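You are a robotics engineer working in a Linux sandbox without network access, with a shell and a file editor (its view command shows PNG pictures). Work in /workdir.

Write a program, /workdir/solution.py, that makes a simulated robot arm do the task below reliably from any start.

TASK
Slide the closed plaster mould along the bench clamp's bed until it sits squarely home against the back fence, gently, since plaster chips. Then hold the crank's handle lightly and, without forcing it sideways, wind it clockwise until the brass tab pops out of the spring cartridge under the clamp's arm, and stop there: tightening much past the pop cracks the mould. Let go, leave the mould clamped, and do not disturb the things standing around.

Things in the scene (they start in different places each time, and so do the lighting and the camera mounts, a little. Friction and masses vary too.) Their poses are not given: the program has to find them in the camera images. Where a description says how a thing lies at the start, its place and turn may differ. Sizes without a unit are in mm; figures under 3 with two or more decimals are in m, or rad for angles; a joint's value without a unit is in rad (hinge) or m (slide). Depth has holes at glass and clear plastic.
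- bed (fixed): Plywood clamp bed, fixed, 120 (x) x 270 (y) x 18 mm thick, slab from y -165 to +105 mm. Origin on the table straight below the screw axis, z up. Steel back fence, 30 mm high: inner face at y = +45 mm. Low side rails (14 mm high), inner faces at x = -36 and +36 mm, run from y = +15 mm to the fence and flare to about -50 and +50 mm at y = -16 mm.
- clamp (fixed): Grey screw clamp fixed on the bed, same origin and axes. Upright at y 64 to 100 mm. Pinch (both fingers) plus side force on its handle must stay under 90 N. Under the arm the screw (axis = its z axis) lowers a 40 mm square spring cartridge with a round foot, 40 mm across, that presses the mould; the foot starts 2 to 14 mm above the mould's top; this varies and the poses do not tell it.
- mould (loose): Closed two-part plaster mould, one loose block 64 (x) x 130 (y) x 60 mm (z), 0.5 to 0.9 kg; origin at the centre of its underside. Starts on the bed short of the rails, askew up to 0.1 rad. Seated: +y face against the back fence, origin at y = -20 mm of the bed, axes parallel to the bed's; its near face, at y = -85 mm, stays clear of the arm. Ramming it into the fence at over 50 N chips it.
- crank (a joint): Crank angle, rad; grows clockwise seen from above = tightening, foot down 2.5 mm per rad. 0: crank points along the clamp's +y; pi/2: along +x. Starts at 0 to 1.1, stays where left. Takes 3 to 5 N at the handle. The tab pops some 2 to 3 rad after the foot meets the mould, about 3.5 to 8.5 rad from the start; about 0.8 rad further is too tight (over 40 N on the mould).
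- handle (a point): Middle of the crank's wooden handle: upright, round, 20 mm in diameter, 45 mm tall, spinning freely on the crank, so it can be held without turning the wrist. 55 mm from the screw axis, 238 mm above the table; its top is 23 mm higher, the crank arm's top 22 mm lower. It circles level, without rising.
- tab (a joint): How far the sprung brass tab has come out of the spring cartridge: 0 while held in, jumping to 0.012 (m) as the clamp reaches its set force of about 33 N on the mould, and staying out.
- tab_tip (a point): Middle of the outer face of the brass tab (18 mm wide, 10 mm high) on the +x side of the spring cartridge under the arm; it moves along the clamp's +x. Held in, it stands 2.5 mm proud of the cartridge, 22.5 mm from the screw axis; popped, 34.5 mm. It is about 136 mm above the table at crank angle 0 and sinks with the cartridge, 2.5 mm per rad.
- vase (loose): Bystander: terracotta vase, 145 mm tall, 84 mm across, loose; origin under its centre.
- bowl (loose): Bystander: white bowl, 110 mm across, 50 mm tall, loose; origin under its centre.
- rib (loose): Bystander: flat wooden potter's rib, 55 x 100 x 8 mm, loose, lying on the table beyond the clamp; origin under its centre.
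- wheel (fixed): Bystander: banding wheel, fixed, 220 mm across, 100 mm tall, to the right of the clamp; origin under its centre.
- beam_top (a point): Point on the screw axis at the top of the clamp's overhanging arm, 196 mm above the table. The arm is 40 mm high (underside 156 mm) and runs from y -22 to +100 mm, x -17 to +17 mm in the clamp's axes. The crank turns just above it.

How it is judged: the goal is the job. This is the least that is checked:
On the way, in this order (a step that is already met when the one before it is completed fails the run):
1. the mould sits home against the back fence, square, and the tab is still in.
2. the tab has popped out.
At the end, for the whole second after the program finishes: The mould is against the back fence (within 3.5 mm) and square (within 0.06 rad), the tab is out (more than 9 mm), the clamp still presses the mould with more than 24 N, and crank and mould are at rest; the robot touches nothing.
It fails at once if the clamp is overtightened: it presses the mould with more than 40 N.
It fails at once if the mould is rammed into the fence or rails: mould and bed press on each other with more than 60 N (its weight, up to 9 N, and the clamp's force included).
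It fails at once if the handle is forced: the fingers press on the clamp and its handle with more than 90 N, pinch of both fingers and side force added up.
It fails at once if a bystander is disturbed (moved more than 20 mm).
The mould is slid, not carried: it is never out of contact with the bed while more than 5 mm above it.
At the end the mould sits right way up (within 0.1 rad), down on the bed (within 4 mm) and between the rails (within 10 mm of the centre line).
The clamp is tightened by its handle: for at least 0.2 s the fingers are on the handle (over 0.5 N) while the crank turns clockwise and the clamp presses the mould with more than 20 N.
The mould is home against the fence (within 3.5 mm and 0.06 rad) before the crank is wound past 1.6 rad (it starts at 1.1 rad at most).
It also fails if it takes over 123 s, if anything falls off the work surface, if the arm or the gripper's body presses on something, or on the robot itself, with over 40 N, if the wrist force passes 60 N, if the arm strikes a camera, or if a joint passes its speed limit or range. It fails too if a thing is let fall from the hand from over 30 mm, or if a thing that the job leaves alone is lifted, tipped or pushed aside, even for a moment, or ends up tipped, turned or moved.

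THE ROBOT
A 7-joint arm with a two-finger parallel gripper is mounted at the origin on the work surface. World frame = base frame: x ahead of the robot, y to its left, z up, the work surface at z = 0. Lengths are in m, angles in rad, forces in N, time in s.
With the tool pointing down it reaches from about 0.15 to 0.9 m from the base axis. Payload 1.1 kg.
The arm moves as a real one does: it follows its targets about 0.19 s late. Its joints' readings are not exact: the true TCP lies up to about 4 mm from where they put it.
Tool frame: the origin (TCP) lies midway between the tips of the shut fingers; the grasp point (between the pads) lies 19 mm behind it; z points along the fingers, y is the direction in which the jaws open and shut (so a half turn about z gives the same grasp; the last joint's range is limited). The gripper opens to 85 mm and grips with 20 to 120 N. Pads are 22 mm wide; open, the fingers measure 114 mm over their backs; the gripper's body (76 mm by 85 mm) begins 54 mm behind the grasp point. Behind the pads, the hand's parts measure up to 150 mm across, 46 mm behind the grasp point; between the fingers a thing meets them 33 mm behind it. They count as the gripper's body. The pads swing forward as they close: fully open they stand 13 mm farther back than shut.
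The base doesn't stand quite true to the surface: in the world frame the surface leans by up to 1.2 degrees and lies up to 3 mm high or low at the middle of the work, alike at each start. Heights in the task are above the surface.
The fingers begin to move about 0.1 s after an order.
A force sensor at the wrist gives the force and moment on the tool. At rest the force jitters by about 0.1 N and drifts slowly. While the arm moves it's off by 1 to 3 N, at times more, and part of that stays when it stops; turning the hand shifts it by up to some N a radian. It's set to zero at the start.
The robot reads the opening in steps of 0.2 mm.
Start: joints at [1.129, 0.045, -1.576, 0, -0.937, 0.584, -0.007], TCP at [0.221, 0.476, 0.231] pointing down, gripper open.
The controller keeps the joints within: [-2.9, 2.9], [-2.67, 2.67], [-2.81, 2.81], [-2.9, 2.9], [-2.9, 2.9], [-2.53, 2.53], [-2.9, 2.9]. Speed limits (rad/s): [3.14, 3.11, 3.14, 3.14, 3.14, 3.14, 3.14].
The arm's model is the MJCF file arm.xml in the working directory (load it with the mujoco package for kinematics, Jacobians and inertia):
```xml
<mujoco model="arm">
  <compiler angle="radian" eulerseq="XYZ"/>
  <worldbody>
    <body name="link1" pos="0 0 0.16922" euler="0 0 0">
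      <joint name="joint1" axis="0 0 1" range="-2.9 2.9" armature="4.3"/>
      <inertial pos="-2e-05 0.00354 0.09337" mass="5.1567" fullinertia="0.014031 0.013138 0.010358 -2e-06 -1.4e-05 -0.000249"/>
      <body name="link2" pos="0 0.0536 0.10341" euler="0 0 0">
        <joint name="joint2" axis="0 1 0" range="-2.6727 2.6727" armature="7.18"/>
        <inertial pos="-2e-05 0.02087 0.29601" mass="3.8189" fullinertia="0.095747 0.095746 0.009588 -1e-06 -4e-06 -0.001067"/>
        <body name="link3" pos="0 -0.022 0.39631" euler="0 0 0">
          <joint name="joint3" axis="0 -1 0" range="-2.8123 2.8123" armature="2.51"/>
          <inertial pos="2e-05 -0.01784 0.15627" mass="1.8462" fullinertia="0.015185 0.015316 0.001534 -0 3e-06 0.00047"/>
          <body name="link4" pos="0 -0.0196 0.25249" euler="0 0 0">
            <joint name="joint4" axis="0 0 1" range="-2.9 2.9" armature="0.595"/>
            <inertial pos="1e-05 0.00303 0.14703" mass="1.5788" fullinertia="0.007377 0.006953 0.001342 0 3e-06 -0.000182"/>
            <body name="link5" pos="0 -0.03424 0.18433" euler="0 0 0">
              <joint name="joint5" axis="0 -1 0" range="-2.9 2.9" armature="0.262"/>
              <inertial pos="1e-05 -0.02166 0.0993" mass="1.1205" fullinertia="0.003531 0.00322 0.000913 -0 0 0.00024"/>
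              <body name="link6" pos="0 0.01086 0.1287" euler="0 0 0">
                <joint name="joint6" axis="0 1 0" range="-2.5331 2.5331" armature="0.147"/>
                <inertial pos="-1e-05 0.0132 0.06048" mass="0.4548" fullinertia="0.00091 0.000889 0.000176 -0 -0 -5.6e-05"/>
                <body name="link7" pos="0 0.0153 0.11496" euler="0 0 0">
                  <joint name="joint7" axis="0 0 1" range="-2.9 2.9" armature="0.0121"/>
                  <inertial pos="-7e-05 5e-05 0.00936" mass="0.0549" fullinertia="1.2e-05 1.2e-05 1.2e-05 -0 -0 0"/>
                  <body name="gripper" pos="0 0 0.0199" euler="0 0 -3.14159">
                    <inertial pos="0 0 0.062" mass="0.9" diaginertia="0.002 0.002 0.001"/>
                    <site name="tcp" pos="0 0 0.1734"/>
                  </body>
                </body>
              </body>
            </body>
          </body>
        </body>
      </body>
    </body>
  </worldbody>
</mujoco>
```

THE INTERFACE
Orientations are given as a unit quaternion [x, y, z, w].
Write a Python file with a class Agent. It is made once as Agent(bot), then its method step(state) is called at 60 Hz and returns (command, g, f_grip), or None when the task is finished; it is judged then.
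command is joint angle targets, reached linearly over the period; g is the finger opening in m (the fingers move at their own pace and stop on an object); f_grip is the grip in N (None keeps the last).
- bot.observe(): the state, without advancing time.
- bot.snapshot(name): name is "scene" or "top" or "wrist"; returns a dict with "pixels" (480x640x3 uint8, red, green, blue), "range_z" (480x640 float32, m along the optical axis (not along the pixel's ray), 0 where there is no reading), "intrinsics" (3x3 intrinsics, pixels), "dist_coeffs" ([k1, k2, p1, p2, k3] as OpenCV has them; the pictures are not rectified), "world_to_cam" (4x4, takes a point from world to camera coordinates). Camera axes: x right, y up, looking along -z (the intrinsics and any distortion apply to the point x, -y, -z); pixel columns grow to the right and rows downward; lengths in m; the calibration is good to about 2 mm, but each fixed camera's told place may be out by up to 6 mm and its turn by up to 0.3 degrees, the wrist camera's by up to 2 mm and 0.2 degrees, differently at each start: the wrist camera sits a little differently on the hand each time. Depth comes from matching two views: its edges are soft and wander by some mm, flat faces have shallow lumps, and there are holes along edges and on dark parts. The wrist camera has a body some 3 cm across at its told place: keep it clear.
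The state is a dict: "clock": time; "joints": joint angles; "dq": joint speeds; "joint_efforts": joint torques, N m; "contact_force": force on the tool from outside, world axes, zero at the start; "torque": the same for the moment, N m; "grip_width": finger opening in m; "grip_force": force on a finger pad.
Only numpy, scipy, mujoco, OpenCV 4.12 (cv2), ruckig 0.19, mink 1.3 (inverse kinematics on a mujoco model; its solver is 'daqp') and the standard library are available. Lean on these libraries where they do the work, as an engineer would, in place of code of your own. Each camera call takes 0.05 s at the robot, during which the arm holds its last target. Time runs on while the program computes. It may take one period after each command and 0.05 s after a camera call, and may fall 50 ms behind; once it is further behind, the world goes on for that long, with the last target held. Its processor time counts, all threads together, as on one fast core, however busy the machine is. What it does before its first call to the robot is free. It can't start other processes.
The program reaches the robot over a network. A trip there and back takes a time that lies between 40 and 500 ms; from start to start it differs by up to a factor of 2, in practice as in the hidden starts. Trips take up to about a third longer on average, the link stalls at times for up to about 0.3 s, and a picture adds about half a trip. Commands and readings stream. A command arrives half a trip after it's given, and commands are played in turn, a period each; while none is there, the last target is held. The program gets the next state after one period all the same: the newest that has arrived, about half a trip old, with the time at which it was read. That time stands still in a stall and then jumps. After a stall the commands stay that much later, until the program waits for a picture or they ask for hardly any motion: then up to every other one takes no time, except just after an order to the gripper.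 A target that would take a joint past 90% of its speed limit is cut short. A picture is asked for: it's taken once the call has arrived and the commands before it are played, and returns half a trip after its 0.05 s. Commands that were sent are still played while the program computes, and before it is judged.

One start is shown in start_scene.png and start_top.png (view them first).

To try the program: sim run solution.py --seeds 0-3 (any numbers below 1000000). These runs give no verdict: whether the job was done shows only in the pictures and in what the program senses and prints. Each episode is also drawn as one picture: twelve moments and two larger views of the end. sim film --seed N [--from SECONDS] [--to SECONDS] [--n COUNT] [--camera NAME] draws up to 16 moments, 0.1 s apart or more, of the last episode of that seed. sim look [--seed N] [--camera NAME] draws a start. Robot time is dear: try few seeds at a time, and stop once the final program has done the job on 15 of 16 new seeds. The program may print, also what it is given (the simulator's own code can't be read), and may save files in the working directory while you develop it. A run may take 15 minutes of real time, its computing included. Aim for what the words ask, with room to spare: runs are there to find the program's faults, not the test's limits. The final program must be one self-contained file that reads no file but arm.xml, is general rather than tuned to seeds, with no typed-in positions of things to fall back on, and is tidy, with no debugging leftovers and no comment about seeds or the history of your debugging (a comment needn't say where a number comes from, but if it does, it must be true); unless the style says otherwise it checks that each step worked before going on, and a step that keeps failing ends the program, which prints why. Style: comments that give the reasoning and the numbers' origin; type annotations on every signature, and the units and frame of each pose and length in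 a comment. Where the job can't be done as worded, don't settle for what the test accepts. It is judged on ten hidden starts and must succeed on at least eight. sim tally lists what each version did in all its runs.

View /workdir/start_scene.png

View /workdir/start_top.png

```bash
cd /workdir; ls -la; sim --help; sim run --help; sim film --help; sim look --help; nproc; python -V
```

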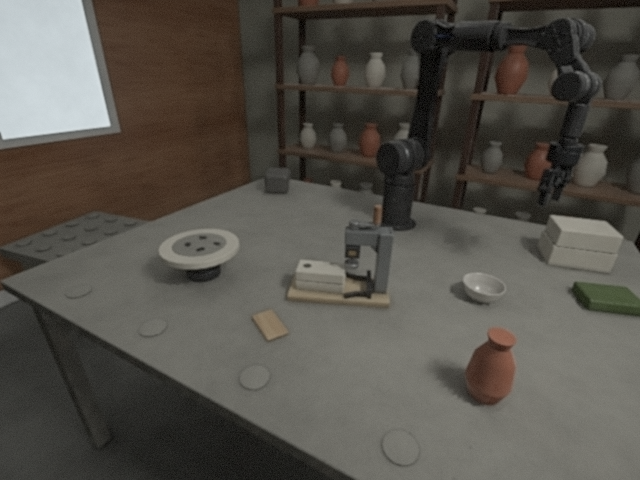

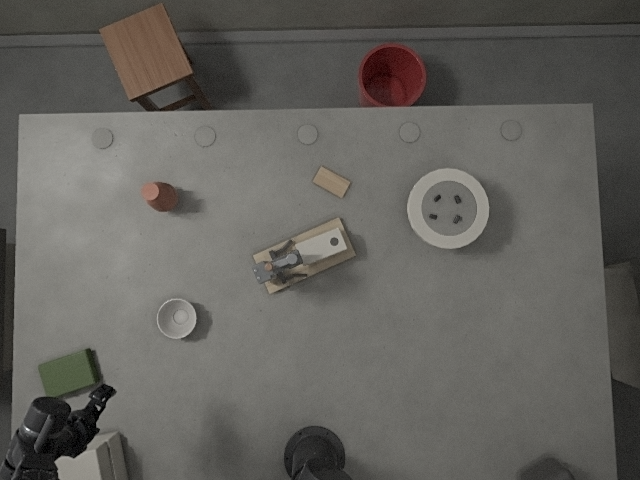

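```text
total 788
drwxr-xr-x  3 agent agent   4096 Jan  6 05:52 .
drwxr-xr-x 23 root  root    4096 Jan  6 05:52 ..
-rw-r--r--  1 agent agent   2405 Jan  1  1970 arm.xml
drwxr-xr-x  2 agent agent   4096 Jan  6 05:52 pics
-rw-r--r--  1 agent agent 403566 Jan  1  1970 start_scene.png
-rw-r--r--  1 agent agent 382441 Jan  1  1970 start_top.png
usage: sim [-h] {run,look,film,tally} ...

positional arguments:
  {run,look,film,tally}

options:
  -h, --help            show this help message and exit
usage: sim run [-h] [--seeds SEEDS] [--film] program

positional arguments:
  program

options:
  -h, --help     show this help message and exit
  --seeds SEEDS
  --film
usage: sim film [-h] [--seed SEED] [--from START] [--to STOP] [--n N]
                [--camera CAMERA]

options:
  -h, --help       show this help message and exit
  --seed SEED
  --from START
  --to STOP
  --n N
  --camera CAMERA
usage: sim look [-h] [--seed SEED] [--camera CAMERA]

options:
  -h, --help       show this help message and exit
  --seed SEED
  --camera CAMERA
4
Python 3.13.15
```

```bash
cd /workdir; for s in 1 2 3 4 5 6; do sim look --seed $s --camera top; done; sim look --seed 1 --camera wrist; ls pics; sim tally
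```

```text
picture: /workdir/pics/look_1.png
picture: /workdir/pics/look_2.png
picture: /workdir/pics/look_3.png
picture: /workdir/pics/look_4.png
picture: /workdir/pics/look_5.png
picture: /workdir/pics/look_6.png
picture: /workdir/pics/look_7.png
look_1.png
look_2.png
look_3.png
look_4.png
look_5.png
look_6.png
look_7.png
no runs yet
```

```bash
cd /workdir; python -c "
import cv2,numpy as np
im=[cv2.imread(f'pics/look_{i}.png') for i in range(1,8)]
print([i.shape for i in im])
cv2.imwrite('m.png',np.vstack([np.hstack(im[:3]),np.hstack(im[3:6])]))"
```

View /workdir/m.png

View /workdir/pics/look_7.png

```text
[(480, 640, 3), (480, 640, 3), (480, 640, 3), (480, 640, 3), (480, 640, 3), (480, 640, 3), (480, 640, 3)]
```

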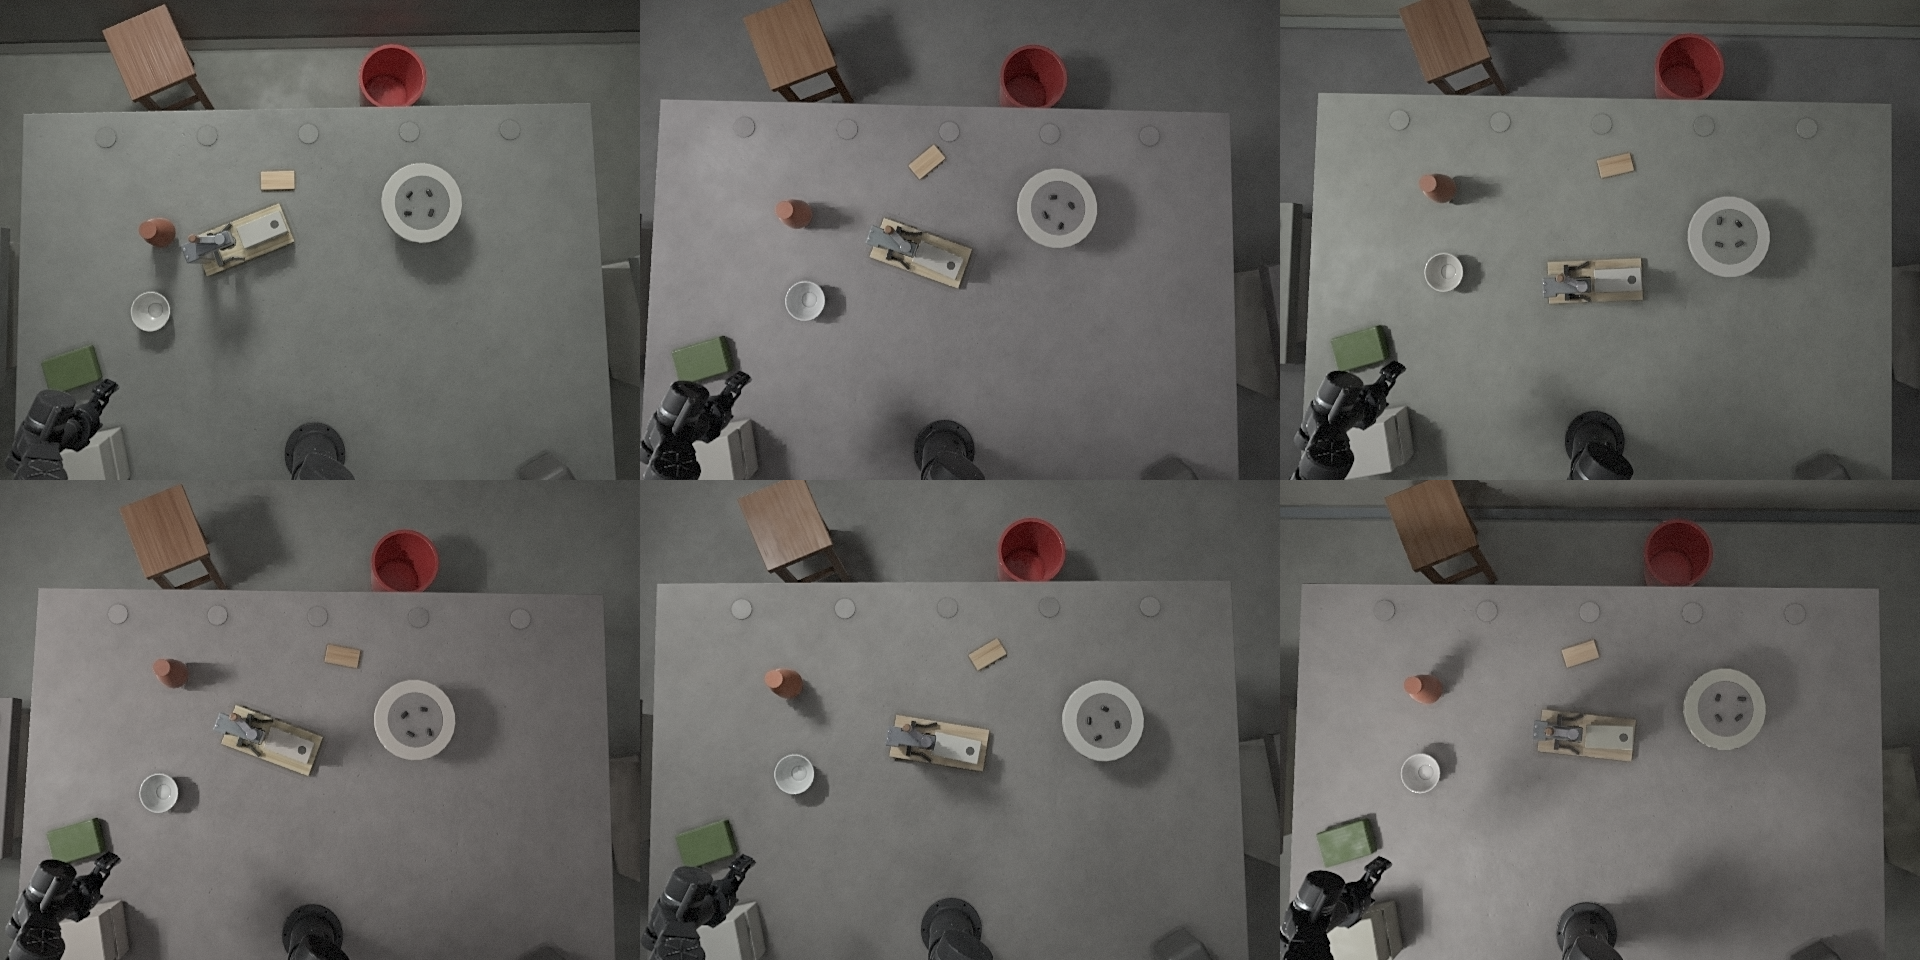

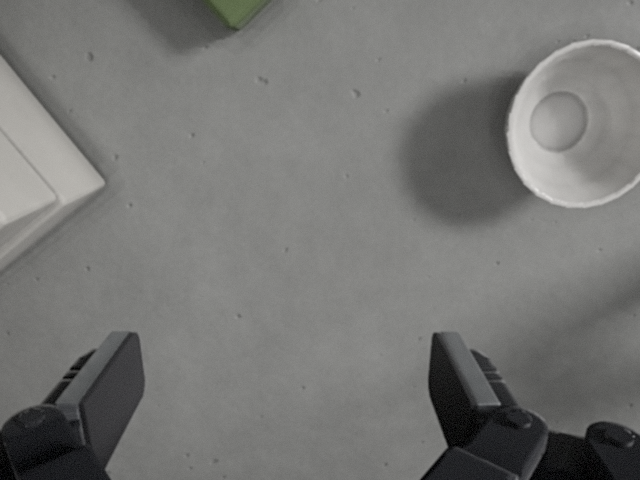

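```bash
cd /workdir; mkdir -p d; cat > probe0.py <<'E'
import numpy as np, pickle, time
class Agent:
    def __init__(s,bot):
        s.bot=bot
    def step(s,st):
        o={n:s.bot.snapshot(n) for n in ('top','scene','wrist')}
        o['st']=st
        print(st, s.bot.observe()['clock'])
        pickle.dump(o,open(f'/workdir/d/p0_{int(time.time()*1000)}.pkl','wb'))
        return None
E
sim run probe0.py --seeds 1-2; ls d; sim tally
```

```text
seed 1: ran (2.78 s)
  peaks (forces smoothed over 0.04 s; joint_speed as a share of its limit): {'wrist_N': 0.06, 'joint_speed': 0.0}
  printed:
    {'clock': 0.0, 'joints': array([ 1.12950396e+00,  4.52004186e-02, -1.57652044e+00,  7.73502102e-05,
           -9.36932109e-01,  5.84403103e-01, -7.50108387e-03]), 'dq': array([-6.13785171e-04, -2.58216770e-06,  7.00295913e-04,  6.18017277e-04,
            2.58479408e-04,  8.25378619e-04,  4.63051560e-04]), 'joint_efforts': array([-1.55382789e-01, -2.93667885e+01,  2.68887144e+01, -6.82380672e-01,
            1.57660223e+00, -3.61337145e-03,  1.82057794e-02]), 'contact_force': array([0., 0., 0.]), 'torque': array([ 0.00454895, -0.01040778,  0.00307925]), 'grip_force': 0.0, 'grip_width': 0.085481} 1.3417
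seed 2: ran (2.56 s)
  peaks (forces smoothed over 0.04 s; joint_speed as a share of its limit): {'wrist_N': 0.06, 'joint_speed': 0.0}
  printed:
    {'clock': 0.0, 'joints': array([ 1.12950646e+00,  4.52004822e-02, -1.57651925e+00,  7.90257871e-05,
           -9.36934130e-01,  5.84404594e-01, -7.49984606e-03]), 'dq': array([ 0.00040188,  0.00027176,  0.00036997, -0.00047809,  0.0001736 ,
            0.00047454,  0.00025051]), 'joint_efforts': array([-1.58437166e-01, -2.93851808e+01,  2.68587666e+01, -7.06451824e-01,
            1.56424247e+00, -9.94930792e-03, -3.15437748e-03]), 'contact_force': array([0., 0., 0.]), 'torque': array([ 0.00114564,  0.00597686, -0.00325522]), 'grip_force': 0.0, 'grip_width': 0.085481} 1.1333
2 run
p0_1799214823471.pkl
p0_1799214823810.pkl
version 1, probe0.py: 2 runs, on seeds 1-2; peak wrist force 0 N, highest fall 0 mm, largest shift of a thing to be left alone 0 mm
The program as it stands hasn't run.
```

```bash
cd /workdir; cat > an0.py <<'E'
import pickle,glob,numpy as np,cv2,mujoco
np.set_printoptions(precision=4,suppress=True)
m=mujoco.MjModel.from_xml_path('arm.xml');d=mujoco.MjData(m)
def cloud(s):
    K=s['intrinsics'];u,v=np.meshgrid(np.arange(640.),np.arange(480.))
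    n=cv2.undistortPoints(np.stack([u,v],-1).reshape(-1,1,2),K,np.array(s['dist_coeffs'])).reshape(480,640,2)
    z=s['range_z'];p=np.stack([n[...,0]*z,-n[...,1]*z,-z],-1)
    T=np.linalg.inv(s['world_to_cam']);return p@T[:3,:3].T+T[:3,3]
rows=[]
for f in sorted(glob.glob('d/p0*')):
    o=pickle.load(open(f,'rb'))
    d.qpos[:]=o['st']['joints'];mujoco.mj_forward(m,d)
    T=np.eye(4);T[:3,:3]=d.site_xmat[0].reshape(3,3);T[:3,3]=d.site_xpos[0];print(T)
    r=[]
    for n in('top','scene','wrist'):
        s=o[n];print(n,s.keys(),s['intrinsics'],s['dist_coeffs'],np.linalg.inv(s['world_to_cam']),sep='\n')
        P=cloud(s);im=cv2.applyColorMap(np.clip((P[...,2]+.02)/.3*255,0,255).astype('u1'),cv2.COLORMAP_TURBO);im[s['range_z']==0]=0;r.append(im)
    print('cam in tool',np.linalg.inv(T)@np.linalg.inv(o['wrist']['world_to_cam']))
    rows.append(np.hstack(r))
cv2.imwrite('m.png',np.vstack(rows))
E
python an0.py
```

View /workdir/m.png

```text
[[ 0.4203  0.9074 -0.0007  0.2205]
 [ 0.9074 -0.4203 -0.0013  0.476 ]
 [-0.0015 -0.0001 -1.      0.2306]
 [ 0.      0.      0.      1.    ]]
top
dict_keys(['pixels', 'range_z', 'intrinsics', 'dist_coeffs', 'world_to_cam'])
[[451.104    0.     313.5174]
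 [  0.     451.104  233.2842]
 [  0.       0.       1.    ]]
[-0.002  0.     0.     0.     0.   ]
[[ 0.0148  0.9981 -0.0603  0.5443]
 [-0.9995  0.0164  0.0261  0.0175]
 [ 0.027   0.0599  0.9978  1.3186]
 [ 0.      0.      0.      1.    ]]
scene
dict_keys(['pixels', 'range_z', 'intrinsics', 'dist_coeffs', 'world_to_cam'])
[[346.0367   0.     324.1057]
 [  0.     346.0367 239.7057]
 [  0.       0.       1.    ]]
[-0.0105  0.      0.      0.      0.    ]
[[-0.4383 -0.4232  0.793   1.3318]
 [ 0.8986 -0.1868  0.397   0.3448]
 [-0.0199  0.8866  0.4622  0.5576]
 [ 0.      0.      0.      1.    ]]
wrist
dict_keys(['pixels', 'range_z', 'intrinsics', 'dist_coeffs', 'world_to_cam'])
[[496.9239   0.     312.5643]
 [  0.     496.9239 238.8559]
 [  0.       0.       1.    ]]
[-0.0657  0.      0.      0.      0.    ]
[[ 0.9074  0.4002  0.1286  0.2592]
 [-0.4204  0.864   0.277   0.5433]
 [-0.0002 -0.3054  0.9522  0.3735]
 [ 0.      0.      0.      1.    ]]
cam in tool [[-0.0001  0.9527  0.304   0.0772]
 [ 1.      0.      0.0002  0.0069]
 [ 0.0001  0.304  -0.9527 -0.143 ]
 [ 0.      0.      0.      1.    ]]
[[ 0.4203  0.9074 -0.0007  0.2205]
 [ 0.9074 -0.4203 -0.0013  0.476 ]
 [-0.0015 -0.0001 -1.      0.2306]
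 [ 0.      0.      0.      1.    ]]
top
dict_keys(['pixels', 'range_z', 'intrinsics', 'dist_coeffs', 'world_to_cam'])
[[451.104    0.     313.5174]
 [  0.     451.104  233.2842]
 [  0.       0.       1.    ]]
[-0.002  0.     0.     0.     0.   ]
[[-0.0202  0.9977 -0.0648  0.5328]
 [-0.9998 -0.0202  0.0008  0.0005]
 [-0.0005  0.0648  0.9979  1.3134]
 [ 0.      0.      0.      1.    ]]
scene
dict_keys(['pixels', 'range_z', 'intrinsics', 'dist_coeffs', 'world_to_cam'])
[[346.0367   0.     324.1057]
 [  0.     346.0367 239.7057]
 [  0.       0.       1.    ]]
[-0.0105  0.      0.      0.      0.    ]
[[-0.4002 -0.4107  0.8193  1.3151]
 [ 0.9164 -0.1884  0.3532  0.3172]
 [ 0.0093  0.8921  0.4517  0.5336]
 [ 0.      0.      0.      1.    ]]
wrist
dict_keys(['pixels', 'range_z', 'intrinsics', 'dist_coeffs', 'world_to_cam'])
[[496.9239   0.     312.5643]
 [  0.     496.9239 238.8559]
 [  0.       0.       1.    ]]
[-0.0657  0.      0.      0.      0.    ]
[[ 0.9074  0.4002  0.1286  0.2592]
 [-0.4204  0.864   0.277   0.5433]
 [-0.0002 -0.3054  0.9522  0.3735]
 [ 0.      0.      0.      1.    ]]
cam in tool [[-0.      0.9527  0.304   0.0772]
 [ 1.      0.      0.0002  0.0069]
 [ 0.0001  0.304  -0.9527 -0.143 ]
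 [ 0.      0.      0.      1.    ]]
```

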